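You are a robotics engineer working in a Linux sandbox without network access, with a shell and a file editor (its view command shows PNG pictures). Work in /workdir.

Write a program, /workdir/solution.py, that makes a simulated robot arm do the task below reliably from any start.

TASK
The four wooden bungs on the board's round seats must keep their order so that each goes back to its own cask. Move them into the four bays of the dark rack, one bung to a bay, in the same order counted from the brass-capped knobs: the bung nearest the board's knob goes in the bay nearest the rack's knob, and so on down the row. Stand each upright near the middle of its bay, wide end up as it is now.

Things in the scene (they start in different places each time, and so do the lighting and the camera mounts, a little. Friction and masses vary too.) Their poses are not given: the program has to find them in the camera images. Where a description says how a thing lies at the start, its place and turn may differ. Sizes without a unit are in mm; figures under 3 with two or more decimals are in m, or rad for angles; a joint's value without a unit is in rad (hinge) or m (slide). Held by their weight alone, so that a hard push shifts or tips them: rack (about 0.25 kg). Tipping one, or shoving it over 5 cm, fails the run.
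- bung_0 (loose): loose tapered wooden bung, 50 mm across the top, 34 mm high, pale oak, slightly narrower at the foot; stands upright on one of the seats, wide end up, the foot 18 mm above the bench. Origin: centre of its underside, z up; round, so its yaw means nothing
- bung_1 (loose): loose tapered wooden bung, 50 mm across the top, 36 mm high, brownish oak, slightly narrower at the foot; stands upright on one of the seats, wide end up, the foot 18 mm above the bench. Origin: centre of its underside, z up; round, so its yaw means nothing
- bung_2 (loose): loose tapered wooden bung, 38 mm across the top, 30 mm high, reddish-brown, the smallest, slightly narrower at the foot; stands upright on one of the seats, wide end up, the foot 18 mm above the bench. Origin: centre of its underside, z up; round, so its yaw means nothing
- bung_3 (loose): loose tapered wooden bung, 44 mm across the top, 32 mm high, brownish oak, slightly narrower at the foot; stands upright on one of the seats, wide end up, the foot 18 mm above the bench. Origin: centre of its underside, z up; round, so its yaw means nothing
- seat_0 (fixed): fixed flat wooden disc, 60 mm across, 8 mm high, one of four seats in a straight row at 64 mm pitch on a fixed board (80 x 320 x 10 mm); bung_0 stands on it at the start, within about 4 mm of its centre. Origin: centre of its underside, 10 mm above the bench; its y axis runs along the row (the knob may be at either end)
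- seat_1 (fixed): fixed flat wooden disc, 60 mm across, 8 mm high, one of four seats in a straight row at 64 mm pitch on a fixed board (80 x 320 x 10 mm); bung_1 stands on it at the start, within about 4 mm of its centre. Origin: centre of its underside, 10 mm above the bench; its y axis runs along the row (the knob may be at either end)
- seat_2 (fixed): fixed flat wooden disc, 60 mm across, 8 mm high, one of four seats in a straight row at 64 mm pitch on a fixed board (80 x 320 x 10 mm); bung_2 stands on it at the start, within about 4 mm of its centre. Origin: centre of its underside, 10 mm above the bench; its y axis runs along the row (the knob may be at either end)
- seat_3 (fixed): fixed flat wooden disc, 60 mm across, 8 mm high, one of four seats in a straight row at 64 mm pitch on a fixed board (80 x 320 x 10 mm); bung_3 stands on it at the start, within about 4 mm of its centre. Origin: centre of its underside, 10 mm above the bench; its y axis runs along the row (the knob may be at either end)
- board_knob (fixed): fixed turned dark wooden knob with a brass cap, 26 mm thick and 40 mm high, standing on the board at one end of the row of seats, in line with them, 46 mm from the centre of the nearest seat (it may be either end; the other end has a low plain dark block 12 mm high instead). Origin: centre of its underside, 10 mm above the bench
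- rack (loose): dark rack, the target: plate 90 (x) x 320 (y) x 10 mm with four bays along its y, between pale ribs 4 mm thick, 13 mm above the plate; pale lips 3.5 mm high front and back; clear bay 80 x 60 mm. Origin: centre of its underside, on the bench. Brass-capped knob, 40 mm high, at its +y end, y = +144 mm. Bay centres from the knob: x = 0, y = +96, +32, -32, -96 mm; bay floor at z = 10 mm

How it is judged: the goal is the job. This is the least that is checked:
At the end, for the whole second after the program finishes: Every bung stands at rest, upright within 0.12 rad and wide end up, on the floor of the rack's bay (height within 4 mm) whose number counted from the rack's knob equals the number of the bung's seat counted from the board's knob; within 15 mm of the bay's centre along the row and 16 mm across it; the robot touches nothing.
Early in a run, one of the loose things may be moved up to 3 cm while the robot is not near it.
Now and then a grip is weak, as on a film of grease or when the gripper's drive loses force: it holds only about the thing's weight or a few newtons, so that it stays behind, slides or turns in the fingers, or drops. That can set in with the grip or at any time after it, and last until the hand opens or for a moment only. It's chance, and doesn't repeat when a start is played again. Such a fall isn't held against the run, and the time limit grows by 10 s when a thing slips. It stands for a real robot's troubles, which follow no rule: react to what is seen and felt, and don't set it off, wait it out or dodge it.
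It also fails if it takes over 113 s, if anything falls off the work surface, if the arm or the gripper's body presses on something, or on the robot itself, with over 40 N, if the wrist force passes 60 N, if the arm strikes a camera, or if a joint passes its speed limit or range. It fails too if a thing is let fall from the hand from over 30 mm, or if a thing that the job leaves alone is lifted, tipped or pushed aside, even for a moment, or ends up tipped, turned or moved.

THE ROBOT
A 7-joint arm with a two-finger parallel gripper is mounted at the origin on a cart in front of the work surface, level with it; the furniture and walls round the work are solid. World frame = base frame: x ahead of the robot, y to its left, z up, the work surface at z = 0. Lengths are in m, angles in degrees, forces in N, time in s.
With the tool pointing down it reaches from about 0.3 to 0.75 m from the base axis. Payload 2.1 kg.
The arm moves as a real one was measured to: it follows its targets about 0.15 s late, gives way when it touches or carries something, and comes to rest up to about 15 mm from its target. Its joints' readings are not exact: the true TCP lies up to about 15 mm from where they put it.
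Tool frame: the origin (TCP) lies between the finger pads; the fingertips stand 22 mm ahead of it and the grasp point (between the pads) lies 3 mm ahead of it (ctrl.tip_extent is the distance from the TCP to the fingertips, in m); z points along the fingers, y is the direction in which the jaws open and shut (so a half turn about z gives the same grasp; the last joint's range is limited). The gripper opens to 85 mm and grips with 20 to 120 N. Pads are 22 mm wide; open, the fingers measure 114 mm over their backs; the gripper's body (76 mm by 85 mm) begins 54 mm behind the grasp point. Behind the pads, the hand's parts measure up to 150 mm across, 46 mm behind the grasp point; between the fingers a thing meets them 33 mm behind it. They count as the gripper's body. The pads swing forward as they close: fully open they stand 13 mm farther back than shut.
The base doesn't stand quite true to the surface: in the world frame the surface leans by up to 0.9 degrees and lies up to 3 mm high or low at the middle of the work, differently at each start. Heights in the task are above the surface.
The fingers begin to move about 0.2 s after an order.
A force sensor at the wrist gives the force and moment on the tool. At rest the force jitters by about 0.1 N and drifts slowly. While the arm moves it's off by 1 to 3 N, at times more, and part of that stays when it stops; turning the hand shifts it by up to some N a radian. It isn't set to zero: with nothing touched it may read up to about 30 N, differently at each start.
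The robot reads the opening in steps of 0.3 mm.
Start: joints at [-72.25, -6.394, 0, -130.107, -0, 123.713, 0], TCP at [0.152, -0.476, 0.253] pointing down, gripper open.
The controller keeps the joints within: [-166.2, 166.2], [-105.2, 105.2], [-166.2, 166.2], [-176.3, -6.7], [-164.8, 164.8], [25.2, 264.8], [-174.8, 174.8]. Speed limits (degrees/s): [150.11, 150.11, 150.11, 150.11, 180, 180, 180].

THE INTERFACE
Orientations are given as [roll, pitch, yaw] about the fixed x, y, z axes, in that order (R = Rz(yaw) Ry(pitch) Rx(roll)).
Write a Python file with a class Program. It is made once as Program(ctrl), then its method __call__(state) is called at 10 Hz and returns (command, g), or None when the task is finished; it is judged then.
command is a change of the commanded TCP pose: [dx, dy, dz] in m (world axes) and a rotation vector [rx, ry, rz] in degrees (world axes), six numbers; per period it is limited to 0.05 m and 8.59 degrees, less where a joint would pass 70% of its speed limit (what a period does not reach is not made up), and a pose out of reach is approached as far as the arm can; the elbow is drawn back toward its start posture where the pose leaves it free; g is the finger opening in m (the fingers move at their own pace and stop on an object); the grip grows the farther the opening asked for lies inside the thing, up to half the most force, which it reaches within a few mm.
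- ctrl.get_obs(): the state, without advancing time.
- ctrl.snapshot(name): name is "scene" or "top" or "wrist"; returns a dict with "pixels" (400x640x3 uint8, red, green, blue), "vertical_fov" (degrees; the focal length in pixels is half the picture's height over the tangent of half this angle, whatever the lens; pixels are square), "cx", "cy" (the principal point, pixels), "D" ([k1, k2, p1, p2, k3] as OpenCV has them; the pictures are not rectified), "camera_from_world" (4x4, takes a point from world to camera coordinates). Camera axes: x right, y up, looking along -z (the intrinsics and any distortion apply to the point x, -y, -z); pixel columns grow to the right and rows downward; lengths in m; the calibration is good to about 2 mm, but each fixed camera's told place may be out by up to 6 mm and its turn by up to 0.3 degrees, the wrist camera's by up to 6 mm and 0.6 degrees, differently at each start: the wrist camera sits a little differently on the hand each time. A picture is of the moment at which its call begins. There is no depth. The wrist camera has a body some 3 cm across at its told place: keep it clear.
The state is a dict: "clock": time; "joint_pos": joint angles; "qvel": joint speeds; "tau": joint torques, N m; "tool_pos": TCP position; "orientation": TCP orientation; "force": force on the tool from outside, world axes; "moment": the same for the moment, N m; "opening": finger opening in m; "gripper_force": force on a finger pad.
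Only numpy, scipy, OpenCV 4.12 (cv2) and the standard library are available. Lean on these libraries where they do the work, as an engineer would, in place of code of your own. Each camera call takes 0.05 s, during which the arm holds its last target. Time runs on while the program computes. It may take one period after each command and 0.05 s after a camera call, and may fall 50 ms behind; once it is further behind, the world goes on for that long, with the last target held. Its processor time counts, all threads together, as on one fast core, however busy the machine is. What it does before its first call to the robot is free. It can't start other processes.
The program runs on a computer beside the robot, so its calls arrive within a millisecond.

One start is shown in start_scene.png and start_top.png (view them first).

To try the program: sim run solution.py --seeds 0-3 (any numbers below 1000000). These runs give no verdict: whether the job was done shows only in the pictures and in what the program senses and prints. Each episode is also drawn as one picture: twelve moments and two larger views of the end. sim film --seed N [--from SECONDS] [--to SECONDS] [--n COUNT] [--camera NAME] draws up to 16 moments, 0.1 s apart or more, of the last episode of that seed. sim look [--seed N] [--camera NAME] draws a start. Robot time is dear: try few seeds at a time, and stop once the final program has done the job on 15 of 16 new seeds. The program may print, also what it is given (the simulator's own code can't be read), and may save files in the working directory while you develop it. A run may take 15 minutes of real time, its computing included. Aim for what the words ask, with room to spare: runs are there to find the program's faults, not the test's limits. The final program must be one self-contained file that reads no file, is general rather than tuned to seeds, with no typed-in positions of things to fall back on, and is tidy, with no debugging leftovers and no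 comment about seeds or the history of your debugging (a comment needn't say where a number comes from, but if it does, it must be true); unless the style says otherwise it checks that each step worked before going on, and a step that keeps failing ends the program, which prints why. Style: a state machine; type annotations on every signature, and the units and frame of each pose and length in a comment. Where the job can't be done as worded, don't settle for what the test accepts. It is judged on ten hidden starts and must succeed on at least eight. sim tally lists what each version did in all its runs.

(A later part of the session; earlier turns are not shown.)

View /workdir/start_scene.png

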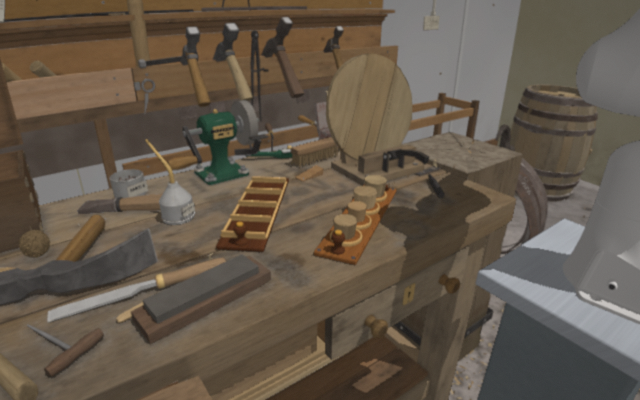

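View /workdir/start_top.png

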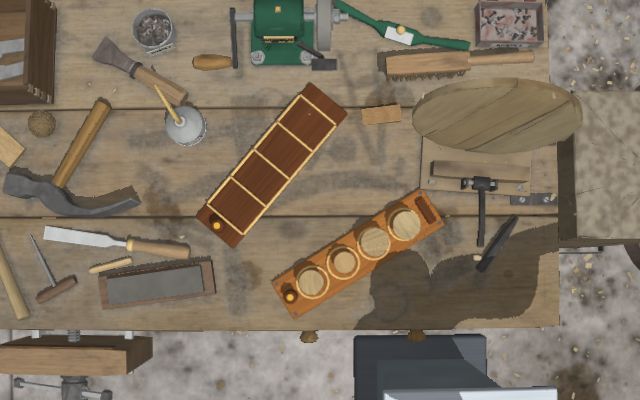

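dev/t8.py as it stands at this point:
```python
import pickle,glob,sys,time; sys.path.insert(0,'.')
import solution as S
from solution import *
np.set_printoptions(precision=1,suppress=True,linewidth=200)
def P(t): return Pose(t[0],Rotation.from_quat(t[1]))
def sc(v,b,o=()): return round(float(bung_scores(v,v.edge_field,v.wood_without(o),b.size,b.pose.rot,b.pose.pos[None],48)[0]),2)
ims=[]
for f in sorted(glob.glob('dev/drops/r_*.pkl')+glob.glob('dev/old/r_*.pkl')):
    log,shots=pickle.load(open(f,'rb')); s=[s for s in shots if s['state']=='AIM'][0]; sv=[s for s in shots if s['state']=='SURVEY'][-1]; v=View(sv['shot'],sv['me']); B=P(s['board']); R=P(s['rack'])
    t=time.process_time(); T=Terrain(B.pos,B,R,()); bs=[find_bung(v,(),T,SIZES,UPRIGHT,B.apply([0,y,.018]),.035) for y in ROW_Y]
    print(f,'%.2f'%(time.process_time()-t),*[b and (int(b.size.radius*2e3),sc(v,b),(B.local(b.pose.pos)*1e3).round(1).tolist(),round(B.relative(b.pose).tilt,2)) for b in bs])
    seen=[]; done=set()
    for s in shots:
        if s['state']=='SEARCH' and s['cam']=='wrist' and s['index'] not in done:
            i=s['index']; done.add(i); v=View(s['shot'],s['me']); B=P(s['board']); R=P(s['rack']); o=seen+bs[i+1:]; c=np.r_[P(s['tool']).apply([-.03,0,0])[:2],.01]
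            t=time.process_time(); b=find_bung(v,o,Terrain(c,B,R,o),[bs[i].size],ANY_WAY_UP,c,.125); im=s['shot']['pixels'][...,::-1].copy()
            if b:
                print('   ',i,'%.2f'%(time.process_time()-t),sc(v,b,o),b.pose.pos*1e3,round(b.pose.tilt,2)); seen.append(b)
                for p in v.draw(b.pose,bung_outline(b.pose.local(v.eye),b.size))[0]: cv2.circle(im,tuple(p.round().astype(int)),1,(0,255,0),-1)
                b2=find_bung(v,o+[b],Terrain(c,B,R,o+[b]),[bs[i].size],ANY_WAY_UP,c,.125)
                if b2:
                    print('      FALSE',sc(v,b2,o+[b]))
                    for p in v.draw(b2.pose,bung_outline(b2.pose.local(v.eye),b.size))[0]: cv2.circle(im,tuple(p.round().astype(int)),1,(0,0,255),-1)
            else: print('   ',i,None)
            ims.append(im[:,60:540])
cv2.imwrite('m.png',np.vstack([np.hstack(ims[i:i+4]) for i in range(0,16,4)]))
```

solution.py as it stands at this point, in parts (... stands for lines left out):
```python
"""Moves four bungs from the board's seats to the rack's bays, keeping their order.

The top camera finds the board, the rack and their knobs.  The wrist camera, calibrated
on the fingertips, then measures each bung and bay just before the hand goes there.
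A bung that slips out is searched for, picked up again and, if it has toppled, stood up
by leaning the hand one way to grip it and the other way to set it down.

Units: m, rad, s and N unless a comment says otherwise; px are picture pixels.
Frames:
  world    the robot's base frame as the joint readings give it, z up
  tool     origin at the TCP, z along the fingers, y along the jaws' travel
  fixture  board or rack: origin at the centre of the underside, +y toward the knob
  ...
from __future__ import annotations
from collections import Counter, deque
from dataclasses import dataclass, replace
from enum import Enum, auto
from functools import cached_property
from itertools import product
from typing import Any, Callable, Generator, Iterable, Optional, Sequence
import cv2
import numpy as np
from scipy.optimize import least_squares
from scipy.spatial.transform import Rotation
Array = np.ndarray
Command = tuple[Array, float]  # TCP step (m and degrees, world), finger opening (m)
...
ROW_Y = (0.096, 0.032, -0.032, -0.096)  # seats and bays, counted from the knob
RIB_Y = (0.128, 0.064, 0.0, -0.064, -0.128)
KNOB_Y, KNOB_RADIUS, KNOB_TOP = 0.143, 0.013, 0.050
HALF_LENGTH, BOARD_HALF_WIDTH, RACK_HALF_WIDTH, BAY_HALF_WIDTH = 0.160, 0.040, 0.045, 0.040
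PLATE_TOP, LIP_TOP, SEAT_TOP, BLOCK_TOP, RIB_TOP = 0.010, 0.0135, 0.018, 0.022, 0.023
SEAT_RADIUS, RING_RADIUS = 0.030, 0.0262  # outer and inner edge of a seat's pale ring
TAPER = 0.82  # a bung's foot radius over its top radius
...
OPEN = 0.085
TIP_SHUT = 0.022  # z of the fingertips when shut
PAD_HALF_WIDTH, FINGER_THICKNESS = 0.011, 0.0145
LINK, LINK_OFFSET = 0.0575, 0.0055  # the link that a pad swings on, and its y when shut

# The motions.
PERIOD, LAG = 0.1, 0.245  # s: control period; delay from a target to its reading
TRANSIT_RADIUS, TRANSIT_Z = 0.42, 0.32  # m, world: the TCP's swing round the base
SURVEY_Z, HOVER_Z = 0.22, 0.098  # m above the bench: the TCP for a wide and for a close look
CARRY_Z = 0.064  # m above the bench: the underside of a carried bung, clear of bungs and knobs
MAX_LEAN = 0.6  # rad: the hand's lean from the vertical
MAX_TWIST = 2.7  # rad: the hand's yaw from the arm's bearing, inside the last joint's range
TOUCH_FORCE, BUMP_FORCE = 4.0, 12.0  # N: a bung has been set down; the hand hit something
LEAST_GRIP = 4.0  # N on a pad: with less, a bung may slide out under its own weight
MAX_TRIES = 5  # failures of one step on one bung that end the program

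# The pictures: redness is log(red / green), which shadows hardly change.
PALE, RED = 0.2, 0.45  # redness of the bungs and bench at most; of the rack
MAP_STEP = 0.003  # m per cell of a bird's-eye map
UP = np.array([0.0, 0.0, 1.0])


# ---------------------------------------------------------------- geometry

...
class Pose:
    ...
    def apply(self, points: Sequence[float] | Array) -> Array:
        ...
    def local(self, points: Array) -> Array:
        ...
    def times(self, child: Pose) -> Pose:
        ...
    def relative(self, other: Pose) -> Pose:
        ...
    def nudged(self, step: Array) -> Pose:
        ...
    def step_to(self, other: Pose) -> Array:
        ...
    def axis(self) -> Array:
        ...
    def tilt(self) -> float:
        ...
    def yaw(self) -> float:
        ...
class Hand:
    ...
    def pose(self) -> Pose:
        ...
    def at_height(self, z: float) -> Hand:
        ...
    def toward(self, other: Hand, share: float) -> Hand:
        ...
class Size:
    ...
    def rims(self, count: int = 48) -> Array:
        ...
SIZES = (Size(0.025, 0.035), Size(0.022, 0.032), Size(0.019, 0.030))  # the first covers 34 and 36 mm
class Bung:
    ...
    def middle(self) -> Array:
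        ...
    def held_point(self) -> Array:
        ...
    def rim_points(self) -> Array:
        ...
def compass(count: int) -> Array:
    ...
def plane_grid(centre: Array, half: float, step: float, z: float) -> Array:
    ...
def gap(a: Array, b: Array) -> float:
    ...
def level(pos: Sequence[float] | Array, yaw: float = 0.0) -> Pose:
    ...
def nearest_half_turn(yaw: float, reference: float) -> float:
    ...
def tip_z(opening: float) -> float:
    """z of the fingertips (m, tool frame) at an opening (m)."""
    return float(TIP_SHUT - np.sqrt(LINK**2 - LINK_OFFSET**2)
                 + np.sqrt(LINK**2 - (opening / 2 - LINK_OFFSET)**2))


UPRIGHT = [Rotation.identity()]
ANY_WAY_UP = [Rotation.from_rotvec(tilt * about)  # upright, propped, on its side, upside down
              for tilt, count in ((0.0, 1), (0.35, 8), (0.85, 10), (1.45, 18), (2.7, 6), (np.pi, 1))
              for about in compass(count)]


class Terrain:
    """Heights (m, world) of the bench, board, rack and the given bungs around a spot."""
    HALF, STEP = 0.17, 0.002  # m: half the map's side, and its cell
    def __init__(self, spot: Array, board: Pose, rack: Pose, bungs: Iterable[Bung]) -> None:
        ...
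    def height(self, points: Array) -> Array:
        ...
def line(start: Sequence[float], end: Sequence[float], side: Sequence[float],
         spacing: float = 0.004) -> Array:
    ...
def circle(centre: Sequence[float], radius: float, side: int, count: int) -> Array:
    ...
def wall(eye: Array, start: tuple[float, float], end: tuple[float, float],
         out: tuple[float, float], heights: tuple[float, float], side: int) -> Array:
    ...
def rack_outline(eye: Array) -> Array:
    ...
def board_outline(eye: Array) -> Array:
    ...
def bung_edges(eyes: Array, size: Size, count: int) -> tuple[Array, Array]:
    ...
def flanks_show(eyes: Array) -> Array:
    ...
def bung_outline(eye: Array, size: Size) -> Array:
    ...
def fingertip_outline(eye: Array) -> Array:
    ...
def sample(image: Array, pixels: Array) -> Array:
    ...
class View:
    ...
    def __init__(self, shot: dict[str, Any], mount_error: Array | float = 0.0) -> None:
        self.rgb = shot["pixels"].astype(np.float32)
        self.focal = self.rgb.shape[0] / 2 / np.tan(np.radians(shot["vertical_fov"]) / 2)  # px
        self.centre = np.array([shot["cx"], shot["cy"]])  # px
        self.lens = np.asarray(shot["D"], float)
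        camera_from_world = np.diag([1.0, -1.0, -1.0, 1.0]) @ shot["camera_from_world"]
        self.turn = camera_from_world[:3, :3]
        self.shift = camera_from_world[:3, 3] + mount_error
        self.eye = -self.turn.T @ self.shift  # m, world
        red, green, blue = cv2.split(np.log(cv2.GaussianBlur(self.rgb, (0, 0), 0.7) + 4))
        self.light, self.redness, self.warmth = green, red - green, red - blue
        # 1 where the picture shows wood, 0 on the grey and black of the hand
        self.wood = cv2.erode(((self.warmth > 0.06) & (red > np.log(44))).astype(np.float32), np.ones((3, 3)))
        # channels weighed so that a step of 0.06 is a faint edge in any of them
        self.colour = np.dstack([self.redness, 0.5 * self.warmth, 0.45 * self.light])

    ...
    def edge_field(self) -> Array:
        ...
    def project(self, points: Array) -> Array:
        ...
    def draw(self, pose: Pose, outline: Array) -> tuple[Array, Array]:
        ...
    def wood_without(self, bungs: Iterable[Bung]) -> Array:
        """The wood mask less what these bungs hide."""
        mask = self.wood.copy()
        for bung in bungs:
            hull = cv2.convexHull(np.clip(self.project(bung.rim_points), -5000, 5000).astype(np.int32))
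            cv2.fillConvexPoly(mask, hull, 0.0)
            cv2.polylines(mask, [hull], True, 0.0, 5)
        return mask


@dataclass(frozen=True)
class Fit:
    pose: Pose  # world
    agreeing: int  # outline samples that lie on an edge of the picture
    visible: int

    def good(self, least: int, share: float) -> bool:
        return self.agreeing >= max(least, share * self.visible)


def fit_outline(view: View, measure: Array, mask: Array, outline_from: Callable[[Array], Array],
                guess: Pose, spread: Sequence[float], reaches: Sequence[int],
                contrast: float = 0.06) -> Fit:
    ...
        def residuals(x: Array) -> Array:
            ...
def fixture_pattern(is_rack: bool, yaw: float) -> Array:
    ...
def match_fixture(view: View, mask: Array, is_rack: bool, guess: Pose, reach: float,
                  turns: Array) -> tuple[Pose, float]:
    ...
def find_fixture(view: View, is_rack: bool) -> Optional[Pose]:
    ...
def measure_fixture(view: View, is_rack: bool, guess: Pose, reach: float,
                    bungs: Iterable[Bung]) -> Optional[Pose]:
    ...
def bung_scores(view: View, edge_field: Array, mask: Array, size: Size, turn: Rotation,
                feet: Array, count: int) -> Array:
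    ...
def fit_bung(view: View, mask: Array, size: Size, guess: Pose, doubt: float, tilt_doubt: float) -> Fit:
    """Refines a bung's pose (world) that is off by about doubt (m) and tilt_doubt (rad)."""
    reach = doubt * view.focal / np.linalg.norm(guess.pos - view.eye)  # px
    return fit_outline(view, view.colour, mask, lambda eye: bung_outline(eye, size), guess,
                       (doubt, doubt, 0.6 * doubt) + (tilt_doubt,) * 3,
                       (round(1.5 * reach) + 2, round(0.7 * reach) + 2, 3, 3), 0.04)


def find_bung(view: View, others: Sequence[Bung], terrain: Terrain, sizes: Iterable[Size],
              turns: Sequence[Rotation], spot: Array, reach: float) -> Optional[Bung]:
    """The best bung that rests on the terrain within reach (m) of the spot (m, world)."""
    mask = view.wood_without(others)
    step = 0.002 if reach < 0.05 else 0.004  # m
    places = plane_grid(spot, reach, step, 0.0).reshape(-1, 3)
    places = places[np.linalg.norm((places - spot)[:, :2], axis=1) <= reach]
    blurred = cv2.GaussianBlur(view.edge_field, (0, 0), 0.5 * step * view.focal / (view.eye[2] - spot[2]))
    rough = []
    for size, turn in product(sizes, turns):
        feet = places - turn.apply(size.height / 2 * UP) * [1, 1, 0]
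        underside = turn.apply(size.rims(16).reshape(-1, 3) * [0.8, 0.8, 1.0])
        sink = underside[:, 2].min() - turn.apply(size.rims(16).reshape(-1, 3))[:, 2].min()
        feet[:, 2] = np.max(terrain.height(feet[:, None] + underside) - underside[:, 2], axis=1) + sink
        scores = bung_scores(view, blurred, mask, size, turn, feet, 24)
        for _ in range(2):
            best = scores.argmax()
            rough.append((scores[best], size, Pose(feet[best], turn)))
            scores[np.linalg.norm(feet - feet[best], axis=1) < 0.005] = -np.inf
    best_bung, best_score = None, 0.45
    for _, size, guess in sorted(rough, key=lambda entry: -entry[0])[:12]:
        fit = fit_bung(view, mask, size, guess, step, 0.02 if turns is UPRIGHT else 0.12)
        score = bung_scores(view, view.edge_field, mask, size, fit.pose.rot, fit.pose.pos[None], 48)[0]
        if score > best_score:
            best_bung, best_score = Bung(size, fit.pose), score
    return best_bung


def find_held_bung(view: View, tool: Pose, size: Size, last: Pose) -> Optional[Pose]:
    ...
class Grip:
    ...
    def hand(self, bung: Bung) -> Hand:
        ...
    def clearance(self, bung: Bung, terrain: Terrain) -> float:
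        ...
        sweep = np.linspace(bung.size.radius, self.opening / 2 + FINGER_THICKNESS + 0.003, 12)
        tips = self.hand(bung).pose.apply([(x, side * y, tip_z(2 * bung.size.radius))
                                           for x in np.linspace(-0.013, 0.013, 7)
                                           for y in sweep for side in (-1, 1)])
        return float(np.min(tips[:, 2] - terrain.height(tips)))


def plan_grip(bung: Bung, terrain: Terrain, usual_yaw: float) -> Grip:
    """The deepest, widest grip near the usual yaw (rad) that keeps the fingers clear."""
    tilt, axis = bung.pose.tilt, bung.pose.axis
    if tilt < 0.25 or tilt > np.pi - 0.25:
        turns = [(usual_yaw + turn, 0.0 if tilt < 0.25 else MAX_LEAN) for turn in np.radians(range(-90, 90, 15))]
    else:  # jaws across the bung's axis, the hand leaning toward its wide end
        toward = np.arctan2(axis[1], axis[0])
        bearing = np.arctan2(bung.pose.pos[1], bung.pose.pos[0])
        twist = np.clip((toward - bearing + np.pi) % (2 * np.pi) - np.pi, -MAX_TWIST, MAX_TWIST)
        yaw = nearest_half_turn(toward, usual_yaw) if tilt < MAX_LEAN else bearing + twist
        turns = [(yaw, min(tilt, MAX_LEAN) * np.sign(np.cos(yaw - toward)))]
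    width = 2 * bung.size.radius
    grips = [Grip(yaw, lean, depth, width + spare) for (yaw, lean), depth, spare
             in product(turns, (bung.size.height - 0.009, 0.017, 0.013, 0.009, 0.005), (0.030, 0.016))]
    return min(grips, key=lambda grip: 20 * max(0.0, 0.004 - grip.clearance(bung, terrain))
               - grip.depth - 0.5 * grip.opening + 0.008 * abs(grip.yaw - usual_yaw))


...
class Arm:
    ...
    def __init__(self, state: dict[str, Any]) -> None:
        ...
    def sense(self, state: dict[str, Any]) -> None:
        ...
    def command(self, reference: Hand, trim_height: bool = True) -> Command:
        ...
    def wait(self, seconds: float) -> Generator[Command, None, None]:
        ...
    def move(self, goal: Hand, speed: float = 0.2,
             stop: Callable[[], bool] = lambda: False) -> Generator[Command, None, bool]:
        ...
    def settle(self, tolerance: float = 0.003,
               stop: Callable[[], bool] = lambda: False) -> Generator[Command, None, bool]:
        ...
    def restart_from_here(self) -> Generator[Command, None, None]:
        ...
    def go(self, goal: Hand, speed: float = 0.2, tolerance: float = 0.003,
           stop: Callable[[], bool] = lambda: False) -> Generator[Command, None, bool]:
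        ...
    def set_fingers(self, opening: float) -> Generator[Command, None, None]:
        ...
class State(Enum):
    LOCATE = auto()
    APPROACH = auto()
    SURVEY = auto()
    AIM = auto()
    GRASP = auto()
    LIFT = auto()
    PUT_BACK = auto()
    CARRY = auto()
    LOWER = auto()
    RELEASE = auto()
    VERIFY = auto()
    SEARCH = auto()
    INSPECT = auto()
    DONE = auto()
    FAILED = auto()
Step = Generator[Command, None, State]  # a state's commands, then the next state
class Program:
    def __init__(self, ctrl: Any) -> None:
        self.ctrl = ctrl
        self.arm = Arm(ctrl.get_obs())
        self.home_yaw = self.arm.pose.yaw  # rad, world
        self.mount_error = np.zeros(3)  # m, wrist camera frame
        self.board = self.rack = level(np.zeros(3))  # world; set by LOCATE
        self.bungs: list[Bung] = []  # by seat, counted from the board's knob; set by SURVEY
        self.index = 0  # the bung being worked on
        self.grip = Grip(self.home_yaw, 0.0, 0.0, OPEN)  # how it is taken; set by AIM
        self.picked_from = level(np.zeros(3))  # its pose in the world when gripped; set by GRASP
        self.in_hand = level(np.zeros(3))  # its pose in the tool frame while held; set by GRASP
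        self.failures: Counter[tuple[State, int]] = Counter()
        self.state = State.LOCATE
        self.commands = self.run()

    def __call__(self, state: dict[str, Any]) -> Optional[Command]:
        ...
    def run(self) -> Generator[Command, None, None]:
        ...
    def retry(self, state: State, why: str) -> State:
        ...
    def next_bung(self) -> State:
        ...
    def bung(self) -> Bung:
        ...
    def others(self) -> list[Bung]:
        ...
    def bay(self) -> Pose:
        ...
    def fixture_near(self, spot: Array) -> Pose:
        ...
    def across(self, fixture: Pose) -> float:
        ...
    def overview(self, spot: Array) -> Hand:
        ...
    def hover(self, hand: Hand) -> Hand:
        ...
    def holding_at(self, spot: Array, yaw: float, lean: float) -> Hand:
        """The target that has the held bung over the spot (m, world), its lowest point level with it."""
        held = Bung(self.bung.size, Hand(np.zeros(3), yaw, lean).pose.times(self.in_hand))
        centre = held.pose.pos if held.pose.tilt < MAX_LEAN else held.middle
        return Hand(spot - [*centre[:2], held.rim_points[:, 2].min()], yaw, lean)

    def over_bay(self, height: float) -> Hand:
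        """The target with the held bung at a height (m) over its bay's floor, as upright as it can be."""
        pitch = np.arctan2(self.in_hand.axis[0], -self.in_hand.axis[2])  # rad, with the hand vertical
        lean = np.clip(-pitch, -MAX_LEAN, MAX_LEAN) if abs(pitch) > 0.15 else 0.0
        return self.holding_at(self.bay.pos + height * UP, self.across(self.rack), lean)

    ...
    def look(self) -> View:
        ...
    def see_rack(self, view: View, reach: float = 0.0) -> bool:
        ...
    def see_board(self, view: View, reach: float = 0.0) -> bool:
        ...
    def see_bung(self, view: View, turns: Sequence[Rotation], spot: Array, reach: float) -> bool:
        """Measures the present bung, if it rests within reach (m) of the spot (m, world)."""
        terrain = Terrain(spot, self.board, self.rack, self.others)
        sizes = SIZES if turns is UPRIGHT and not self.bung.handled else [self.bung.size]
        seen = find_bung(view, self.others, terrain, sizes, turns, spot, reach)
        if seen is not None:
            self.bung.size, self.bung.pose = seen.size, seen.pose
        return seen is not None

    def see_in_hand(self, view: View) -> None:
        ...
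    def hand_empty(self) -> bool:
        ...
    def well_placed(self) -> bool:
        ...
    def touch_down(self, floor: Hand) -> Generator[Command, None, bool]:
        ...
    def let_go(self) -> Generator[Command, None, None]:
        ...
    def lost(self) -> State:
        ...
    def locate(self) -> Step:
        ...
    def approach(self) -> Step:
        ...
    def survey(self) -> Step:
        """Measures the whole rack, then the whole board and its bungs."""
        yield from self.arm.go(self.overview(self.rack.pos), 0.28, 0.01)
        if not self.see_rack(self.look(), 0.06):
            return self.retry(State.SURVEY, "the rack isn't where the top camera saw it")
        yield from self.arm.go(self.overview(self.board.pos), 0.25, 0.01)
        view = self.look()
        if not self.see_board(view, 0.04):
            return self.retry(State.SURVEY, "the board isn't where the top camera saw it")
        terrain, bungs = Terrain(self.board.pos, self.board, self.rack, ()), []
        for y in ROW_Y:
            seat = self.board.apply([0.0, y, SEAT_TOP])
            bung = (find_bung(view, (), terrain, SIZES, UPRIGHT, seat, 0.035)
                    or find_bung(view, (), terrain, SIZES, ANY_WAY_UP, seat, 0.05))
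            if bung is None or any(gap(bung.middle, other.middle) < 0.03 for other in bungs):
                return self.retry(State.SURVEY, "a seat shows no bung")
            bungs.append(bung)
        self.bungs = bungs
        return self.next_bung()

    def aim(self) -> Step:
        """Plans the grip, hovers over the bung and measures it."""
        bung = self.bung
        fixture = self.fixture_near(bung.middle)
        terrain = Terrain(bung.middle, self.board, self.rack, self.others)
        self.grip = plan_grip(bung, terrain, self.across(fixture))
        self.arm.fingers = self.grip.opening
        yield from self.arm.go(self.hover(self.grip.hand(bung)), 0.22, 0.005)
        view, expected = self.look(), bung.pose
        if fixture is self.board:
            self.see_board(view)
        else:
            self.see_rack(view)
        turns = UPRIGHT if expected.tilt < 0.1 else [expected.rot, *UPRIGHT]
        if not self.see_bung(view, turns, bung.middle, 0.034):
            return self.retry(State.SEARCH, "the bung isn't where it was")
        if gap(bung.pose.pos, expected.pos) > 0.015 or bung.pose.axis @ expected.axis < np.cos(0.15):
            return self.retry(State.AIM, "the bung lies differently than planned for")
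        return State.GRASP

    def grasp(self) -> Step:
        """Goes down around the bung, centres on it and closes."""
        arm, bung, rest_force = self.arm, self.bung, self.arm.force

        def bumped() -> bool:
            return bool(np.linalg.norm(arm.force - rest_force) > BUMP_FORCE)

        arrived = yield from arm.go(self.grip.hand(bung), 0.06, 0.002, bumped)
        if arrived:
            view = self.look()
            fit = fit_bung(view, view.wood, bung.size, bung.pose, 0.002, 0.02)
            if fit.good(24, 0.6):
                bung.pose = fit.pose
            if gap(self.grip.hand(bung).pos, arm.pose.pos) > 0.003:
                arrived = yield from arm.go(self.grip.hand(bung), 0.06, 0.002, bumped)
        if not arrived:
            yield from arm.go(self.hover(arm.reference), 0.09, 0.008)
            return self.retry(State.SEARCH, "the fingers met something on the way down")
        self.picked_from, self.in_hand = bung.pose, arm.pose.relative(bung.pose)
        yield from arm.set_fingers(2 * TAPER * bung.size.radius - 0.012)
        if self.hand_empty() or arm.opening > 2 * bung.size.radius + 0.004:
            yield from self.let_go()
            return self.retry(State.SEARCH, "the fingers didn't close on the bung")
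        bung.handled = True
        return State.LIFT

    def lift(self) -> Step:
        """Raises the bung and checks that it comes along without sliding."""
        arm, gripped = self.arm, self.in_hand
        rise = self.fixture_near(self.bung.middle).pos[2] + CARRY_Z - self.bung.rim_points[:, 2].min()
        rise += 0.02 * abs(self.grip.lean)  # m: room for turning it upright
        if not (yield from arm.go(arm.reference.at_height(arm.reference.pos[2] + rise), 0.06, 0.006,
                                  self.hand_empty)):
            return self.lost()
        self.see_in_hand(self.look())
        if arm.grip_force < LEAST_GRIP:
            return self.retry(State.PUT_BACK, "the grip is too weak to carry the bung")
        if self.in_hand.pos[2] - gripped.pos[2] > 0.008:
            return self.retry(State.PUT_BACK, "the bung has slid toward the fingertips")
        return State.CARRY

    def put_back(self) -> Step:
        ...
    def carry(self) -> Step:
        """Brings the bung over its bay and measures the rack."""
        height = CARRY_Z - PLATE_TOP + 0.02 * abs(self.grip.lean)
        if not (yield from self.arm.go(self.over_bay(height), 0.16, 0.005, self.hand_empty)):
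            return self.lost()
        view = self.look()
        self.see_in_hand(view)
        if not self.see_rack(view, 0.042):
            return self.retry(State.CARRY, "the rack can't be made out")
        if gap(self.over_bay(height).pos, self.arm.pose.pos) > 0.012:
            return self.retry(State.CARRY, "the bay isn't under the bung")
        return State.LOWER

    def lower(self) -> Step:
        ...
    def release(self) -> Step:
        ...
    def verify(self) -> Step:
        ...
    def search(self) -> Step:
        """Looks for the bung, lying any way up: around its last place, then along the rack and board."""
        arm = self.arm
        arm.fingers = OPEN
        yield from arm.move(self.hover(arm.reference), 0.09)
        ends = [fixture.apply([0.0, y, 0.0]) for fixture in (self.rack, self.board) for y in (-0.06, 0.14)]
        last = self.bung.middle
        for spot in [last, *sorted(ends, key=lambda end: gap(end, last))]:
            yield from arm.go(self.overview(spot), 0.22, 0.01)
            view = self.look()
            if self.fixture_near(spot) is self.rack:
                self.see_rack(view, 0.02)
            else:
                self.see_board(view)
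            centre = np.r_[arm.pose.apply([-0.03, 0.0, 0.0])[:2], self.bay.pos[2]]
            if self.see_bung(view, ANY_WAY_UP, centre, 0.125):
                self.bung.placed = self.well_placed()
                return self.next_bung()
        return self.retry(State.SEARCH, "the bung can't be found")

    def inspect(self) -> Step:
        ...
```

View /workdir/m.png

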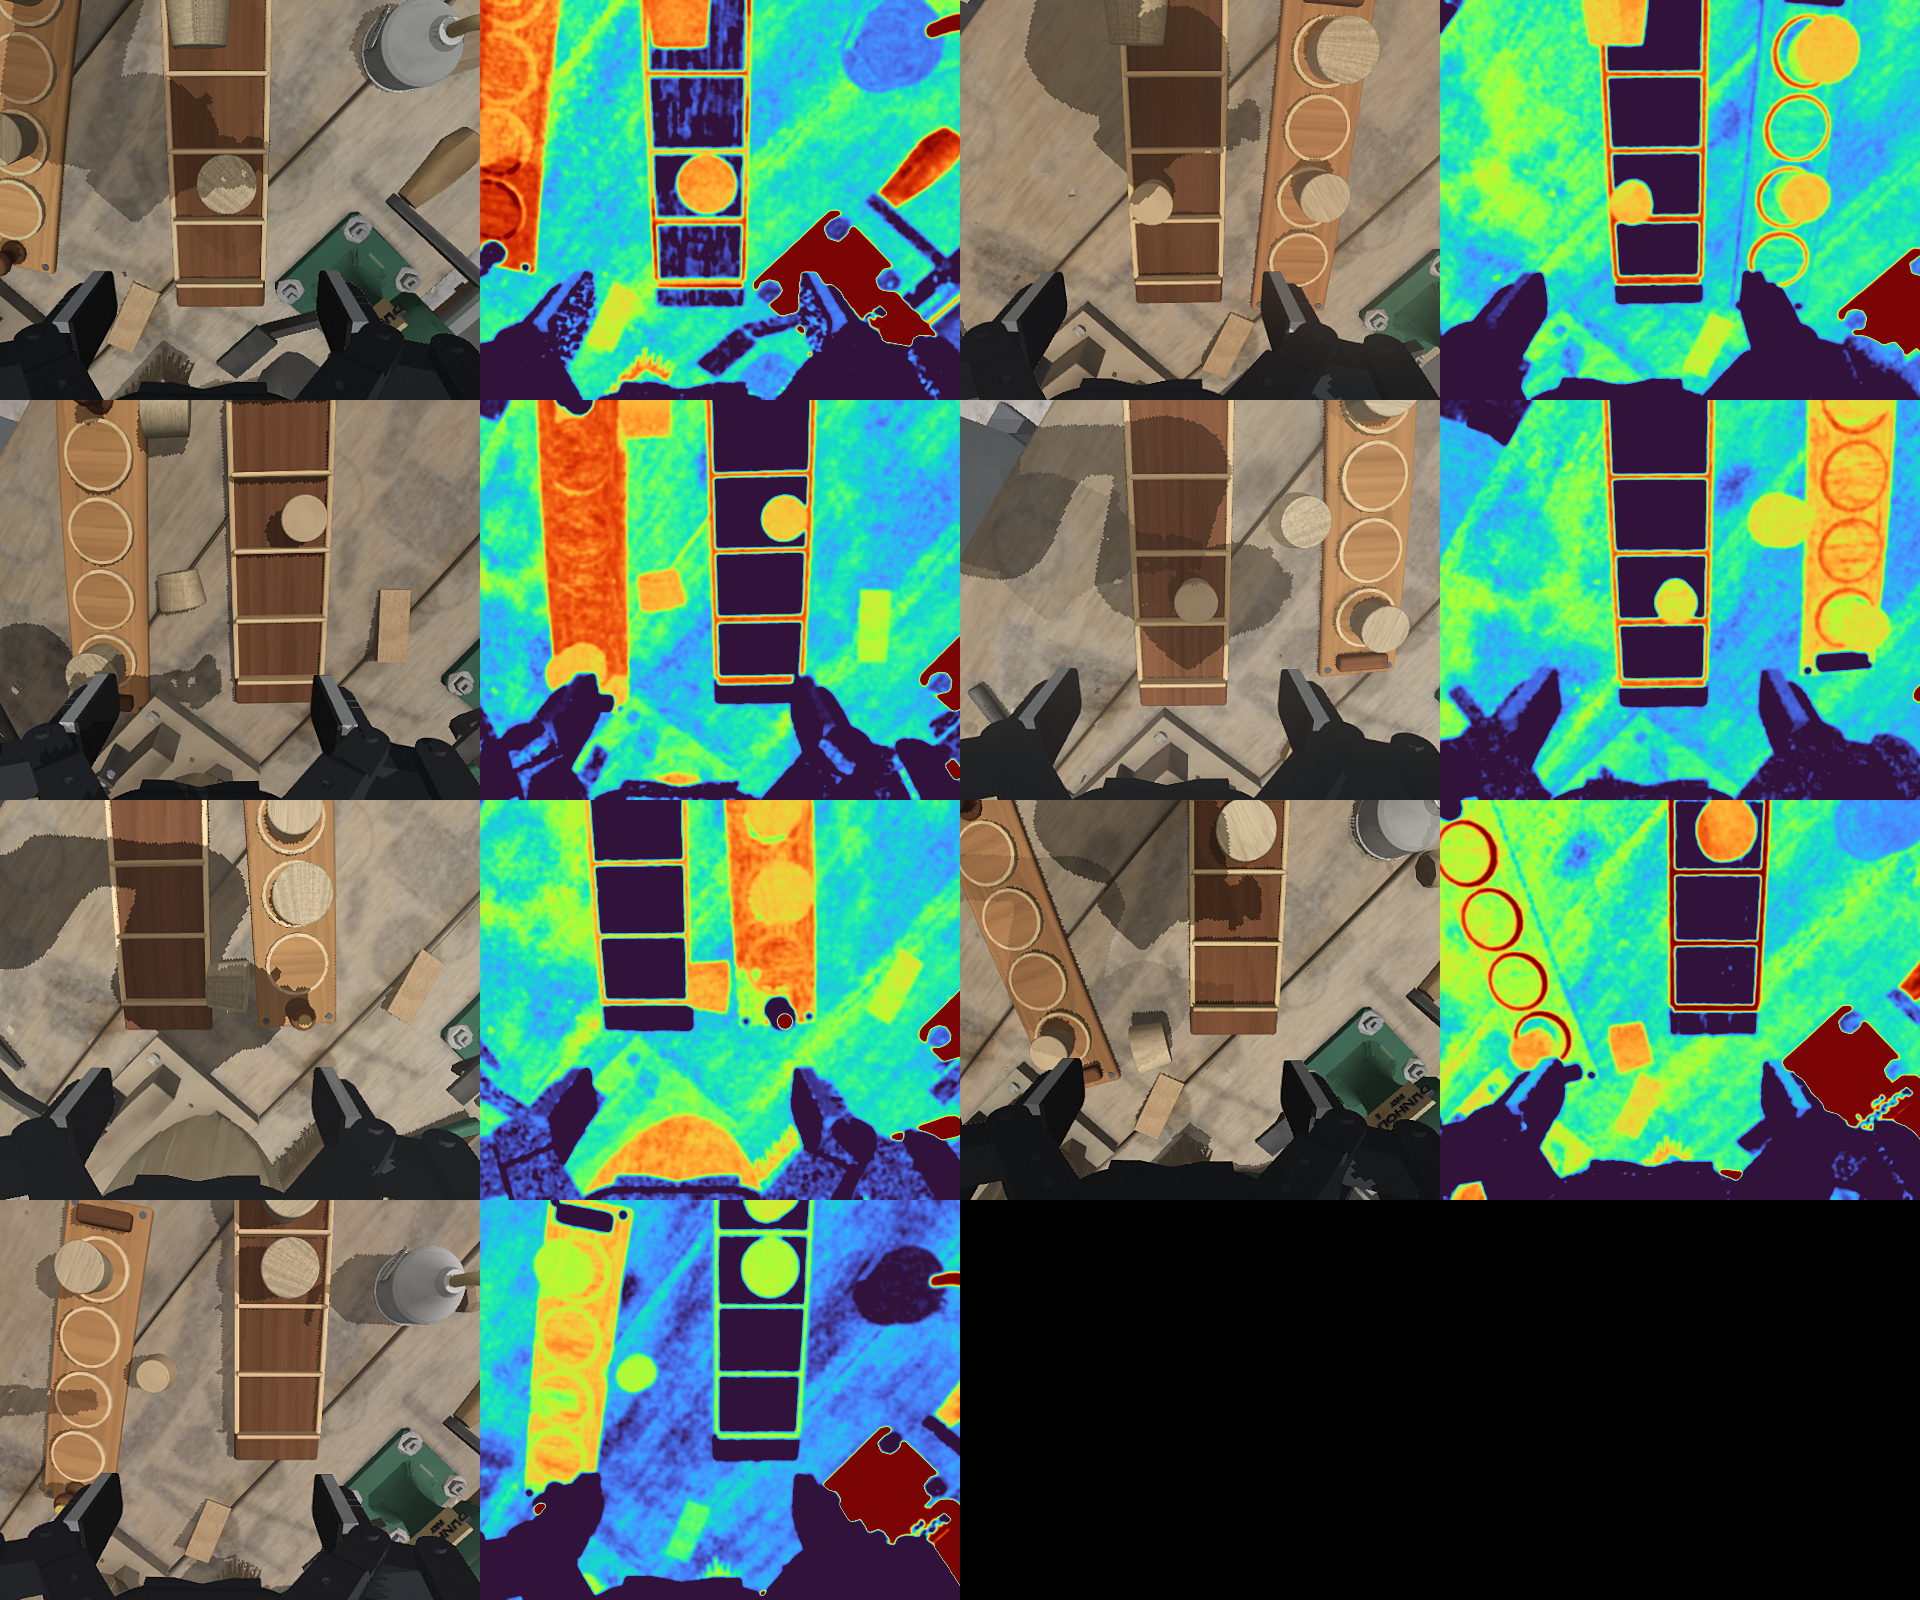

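```bash
cd /workdir; python3 - <<'E'
s=open('solution.py').read()
def rep(a,b,n=1):
    global s
    assert s.count(a)==n,(a,s.count(a)); s=s.replace(a,b)
def between(a,b,new):
    global s
    i=s.index(a); j=s.index(b,i); s=s[:i]+new+s[j:]
rep("by leaning the hand one way to grip it and the other way to set it down.","by leaning the hand over the rack to set it down.")
rep("MAX_LEAN = 0.6  # rad: the hand's lean from the vertical\n","GRIP_LEAN, PLACE_LEAN = 0.3, 0.85  # rad: the hand's lean to take a toppled bung, and to stand it up\n")
rep("= 4.0, 12.0","= 4.0, 9.0")
rep("# The pictures: redness is log(red / green), which shadows hardly change.\n","# The pictures. Shadows hardly change ratios of colours: redness is log(red / green), warmth\n# is log(red / blue), and tint, which tells the bungs from the bench, is warmth less twice redness.\n")
rep("        # 1 where the picture shows wood","        self.tint = cv2.GaussianBlur(self.warmth - 2 * self.redness, (0, 0), 1.0)\n        # 1 where the picture shows wood")
rep("np.dstack([self.redness, 0.5 * self.warmth, 0.45 * self.light])","np.dstack([self.redness, 0.5 * self.warmth, 0.45 * self.light, 1.5 * self.tint])")
rep('''        return mask

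''','''        return mask

    def tint_of(self, bung: Bung) -> float:
        top = plane_grid(bung.held_point, 0.01, 0.002, bung.held_point[2])
        return float(np.median(sample(self.tint, self.project(top))))

    def coloured_like(self, tint: float) -> Array:
        """A mask of the broad pale patches of a bung's tint, with a margin that takes in their edges."""
        alike = ((self.tint > tint - 0.022) & (self.redness < PALE + 0.03)).astype(np.float32)
        disc = cv2.getStructuringElement(cv2.MORPH_ELLIPSE, (11, 11))
        return cv2.dilate(cv2.morphologyEx(cv2.medianBlur(alike, 5), cv2.MORPH_OPEN, disc), disc)

''')
rep("def find_bung(view: View, others: Sequence[Bung], terrain","def find_bung(view: View, mask: Array, terrain")
between("    mask = view.wood_without(others)\n    step","    blurred",'''    step = 0.002 if reach < 0.05 else 0.003  # m
    places = plane_grid(spot, reach, step, 0.0)
    middles = places + (terrain.height(places)[..., None] + 0.02) * UP
    places = places[(np.linalg.norm((places - spot)[..., :2], axis=2) <= reach)
                    & (sample(cv2.blur(mask, (25, 25)), view.project(middles)) > 0.75)]
    if not len(places):
        return None
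''')
rep("((0.0, 1), (0.35, 8), (0.85, 10), (1.45, 18), (2.7, 6), (np.pi, 1))","((0.0, 1), (0.35, 8), (0.8, 12), (1.15, 16), (1.45, 24), (1.8, 16),\n                                  (2.7, 8), (np.pi, 1))")
rep("find_bung(view, (), terrain","find_bung(view, view.wood, terrain",2)
rep("        seen = find_bung(view, self.others, terrain","""        mask = view.wood_without(self.others)
        if turns is not UPRIGHT:
            mask *= view.coloured_like(self.tint)
        seen = find_bung(view, mask, terrain""")
rep("        self.bungs = bungs\n","        self.bungs, self.tint = bungs, float(np.median([view.tint_of(bung) for bung in bungs]))\n")
rep("        self.index = 0  #","        self.tint = 0.0  # of the bungs in the wrist camera; set by SURVEY\n        self.index = 0  #")
between("def plan_grip","    width = 2",'''def plan_grip(bung: Bung, terrain: Terrain, usual_yaw: float, work_centre: Array) -> Grip:
    """The deepest, widest grip near the usual yaw (rad) that keeps the fingers clear.

    The hand leans only toward the work's centre (m, world), since tall things may stand around it.
    """
    tilt, axis = bung.pose.tilt, bung.pose.axis
    bearing = np.arctan2(bung.pose.pos[1], bung.pose.pos[0])
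    inward = np.arctan2(*(work_centre - bung.pose.pos)[1::-1])
    toward = np.arctan2(axis[1], axis[0])  # the wide end

    def within_range(yaw: float) -> float:
        return bearing + np.clip((yaw - bearing + np.pi) % (2 * np.pi) - np.pi, -MAX_TWIST, MAX_TWIST)

    if tilt < 0.25:
        turns = [(usual_yaw + turn, 0.0) for turn in np.radians(range(-90, 90, 15))]
    elif tilt < 0.55:  # propped on an edge: it will stand up if set down with a slight lean either way
        turns = [(nearest_half_turn(toward, usual_yaw), 0.0)]
    elif tilt < np.pi - 0.25:
        turns = [(within_range(toward), GRIP_LEAN if np.cos(toward - inward) > 0.2 else 0.0)]
    else:  # upside down: the first pass lays it on its side
        turns = [(within_range(inward + turn), GRIP_LEAN) for turn in np.radians(range(-90, 91, 15))]
''')
rep("plan_grip(bung, terrain, self.across(fixture))","plan_grip(bung, terrain, self.across(fixture), (self.board.pos + self.rack.pos) / 2)")
rep("held.pose.tilt < MAX_LEAN else held.middle","held.pose.tilt < 0.35 else held.middle")
between("        pitch = np.arctan2(self.in_hand","        return self.holding_at(self.bay",'''        pitch = np.arctan2(self.in_hand.axis[0], -self.in_hand.axis[2])  # rad, with the hand vertical
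        lean = np.clip(-pitch, -PLACE_LEAN, GRIP_LEAN) if abs(pitch) > 0.15 else 0.0
''')
rep("        rise += 0.02 * abs(self.grip.lean)  # m: room for turning it upright\n","        rise += 0.015 * np.sin(self.picked_from.tilt / 2)  # m: room for turning it upright\n")
rep("height = CARRY_Z - PLATE_TOP + 0.02 * abs(self.grip.lean)","height = CARRY_Z - PLATE_TOP")
rep("""        if not arrived:
""","""        if not arrived:
            yield arm.command(arm.reference.at_height(arm.pose.pos[2] + 0.01), trim_height=False)
""")
rep("centre, 0.125)","centre, 0.15)")
rep("HALF, STEP = 0.17,","HALF, STEP = 0.18,")
open('solution.py','w').write(s)
t=open('dev/t8.py').read()
t=t.replace("find_bung(v,(),T","find_bung(v,v.wood,T").replace("    seen=[];","    tint=np.median([v.tint_of(b) for b in bs]); seen=[];")
t=t.replace("find_bung(v,o,","find_bung(v,v.wood_without(o)*v.coloured_like(tint),").replace("find_bung(v,o+[b],","find_bung(v,v.wood_without(o+[b])*v.coloured_like(tint),").replace(".125",".15")
t=t.replace("o=seen+bs[i+1:]","o=seen+bs[i+1:] if '23891' in f or '23892' in f else [Bung(Size(b[0],b[1]),P(b[2:4])) for k,b in enumerate(s['bungs']) if k!=i]")
t=t.replace("cv2.imwrite","ims=ims[:24]+[ims[0]*0]*24; cv2.imwrite").replace("range(0,16,4)","range(0,24,4)")
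open('dev/t8.py','w').write(t)
E
OMP_NUM_THREADS=1 OPENBLAS_NUM_THREADS=1 python3 dev/t8.py
```

View /workdir/m.png

```text
dev/drops/r_23891_2a5d.pkl 0.43 (50, 0.92, [0.6, 97.6, 17.7], 0.02) (44, 0.85, [1.1, 30.4, 17.3], 0.02) (50, 0.76, [-1.0, -36.5, 19.8], 0.02) (38, 0.73, [-3.7, -100.3, 19.0], 0.03)
    0 0.42 0.76 [552.4 392.3  42.2] 1.53
    1 0.39 0.82 [480.1 230.8  26.4] 0.03
    2 0.42 0.88 [639.  325.4  14.1] 0.03
    3 0.37 0.78 [695.  292.1  29.4] 1.53
dev/drops/r_23891_86f9.pkl 0.37 (50, 0.89, [2.7, 95.3, 18.0], 0.02) (44, 0.86, [-1.8, 34.2, 17.6], 0.01) (38, 0.93, [1.5, -34.9, 17.1], 0.03) (50, 0.78, [-2.7, -93.4, 19.8], 0.03)
    0 0.49 0.62 [400.6 310.9  30.9] 1.44
    1 0.40 0.77 [600.6 326.   20.9] 0.12
    2 0.36 0.57 [494.2 221.4  11.9] 0.02
    3 0.43 0.7 [535.6 374.   19.6] 0.06
dev/drops/r_23891_cc5a.pkl 0.39 (50, 0.9, [-0.8, 99.0, 17.0], 0.0) (38, 0.93, [-0.6, 33.7, 16.8], 0.02) (44, 0.8, [-2.1, -34.8, 17.4], 0.01) (50, 0.88, [-1.0, -96.1, 17.3], 0.01)
    0 0.39 0.8 [401.2 320.6  19.5] 1.5
    1 0.34 0.93 [526.7 307.6   9.7] 0.04
    2 0.35 0.69 [469.4 202.5  17. ] 1.29
    3 0.46 0.59 [544.5 141.5  43.6] 2.85
dev/drops/r_23892_eb40.pkl 0.40 (50, 0.9, [2.3, 97.3, 17.1], 0.01) (50, 0.88, [-2.7, 34.1, 17.6], 0.02) (38, 0.76, [-0.5, -34.5, 17.2], 0.02) (44, 0.84, [1.4, -96.3, 17.1], 0.01)
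    0 0.43 0.85 [476.8 427.2  19.5] 0.02
    1 0.40 0.66 [498.5 317.5  38.3] 3.08
    2 0.31 0.78 [469.2 206.8  11.9] 0.04
    3 0.37 0.84 [488.7 130.4  18.6] 0.38
dev/drops/r_24549_17c3.pkl 0.43 (50, 0.78, [1.8, 94.1, 18.3], 0.02) (50, 0.7, [-0.6, 32.4, 18.0], 0.01) (44, 0.78, [3.6, -35.6, 18.8], 0.04) (38, 0.89, [-1.6, -96.7, 16.8], 0.03)
    0 0.37 0.52 [524.8 161.3  34.6] 1.48
dev/drops/r_24549_52b0.pkl 0.39 (44, 0.8, [-0.3, 96.8, 19.6], 0.04) (50, 0.9, [-2.7, 35.5, 17.9], 0.03) (50, 0.83, [0.4, -30.0, 17.9], 0.01) (38, 0.69, [-3.2, -99.0, 17.5], 0.01)
    2 0.39 0.56 [622.  216.3  27.9] 1.31
dev/drops/r_24549_7554.pkl 0.36 (50, 0.92, [2.1, 99.1, 18.1], 0.01) (50, 0.8, [2.6, 30.5, 18.0], 0.01) (38, 0.93, [0.7, -35.5, 17.1], 0.04) (44, 0.8, [4.6, -96.2, 19.3], 0.03)
    2 0.31 0.79 [516.  262.   32.5] 3.07
dev/old/r_2236489.pkl 0.39 (44, 0.81, [1.3, 95.6, 17.4], 0.01) (50, 0.9, [0.6, 33.7, 17.1], 0.01) (50, 0.89, [1.2, -29.7, 17.4], 0.03) (38, 0.89, [-1.2, -97.3, 16.7], 0.02)
dev/old/r_2237642.pkl 0.42 (44, 0.8, [-0.3, 96.3, 19.0], 0.02) (50, 0.82, [1.5, 34.0, 19.9], 0.01) (50, 0.83, [0.5, -31.2, 17.8], 0.01) (38, 0.67, [1.3, -95.1, 17.8], 0.01)
dev/old/r_2237643.pkl 0.39 (50, 0.81, [0.6, 95.8, 19.7], 0.03) (50, 0.84, [-0.6, 33.6, 17.4], 0.03) (38, 0.71, [2.4, -34.9, 17.7], 0.01) (44, 0.89, [-0.9, -96.0, 17.2], 0.01)
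dev/old/r_24373_34f2.pkl 0.38 (50, 0.91, [2.5, 95.5, 18.1], 0.02) (44, 0.84, [-1.4, 34.4, 17.2], 0.02) (38, 0.91, [1.1, -34.8, 17.2], 0.03) (50, 0.72, [-2.9, -93.8, 19.7], 0.03)
    0 0.46 0.68 [550.6 314.   16.5] 0.95
    2 0.37 0.69 [494.5 224.5  13.7] 0.03
dev/old/r_24373_5390.pkl 0.40 (50, 0.9, [2.2, 97.5, 17.1], 0.01) (50, 0.87, [-2.7, 34.1, 17.6], 0.02) (38, 0.76, [-0.5, -34.5, 17.2], 0.02) (44, 0.84, [1.4, -96.3, 17.1], 0.01)
    0 0.40 0.81 [368.6 290.7  11.2] 0.01
    1 0.41 0.74 [424.4 265.6  13.1] 0.01
    3 0.43 0.89 [622.1 292.   18.6] 0.01
dev/old/r_24373_764b.pkl 0.39 (50, 0.9, [-0.8, 99.0, 17.0], 0.0) (38, 0.93, [-0.6, 33.7, 16.8], 0.02) (44, 0.8, [-2.1, -34.8, 17.4], 0.01) (50, 0.88, [-1.0, -96.2, 17.3], 0.01)
    0 0.42 0.85 [488.3 357.2   9.1] 0.03
    2 0.51 0.97 [553.6 254.5  13.1] 0.02
dev/old/r_24373_a8e3.pkl 0.41 (50, 0.92, [0.6, 97.6, 17.7], 0.02) (44, 0.85, [1.1, 30.4, 17.3], 0.02) (50, 0.76, [-1.0, -36.5, 19.8], 0.02) (38, 0.73, [-3.7, -100.3, 19.0], 0.03)
    0 0.39 0.69 [508.2 353.3   2. ] 0.03
    2 0.40 0.96 [642.3 323.2  14.5] 0.02
```

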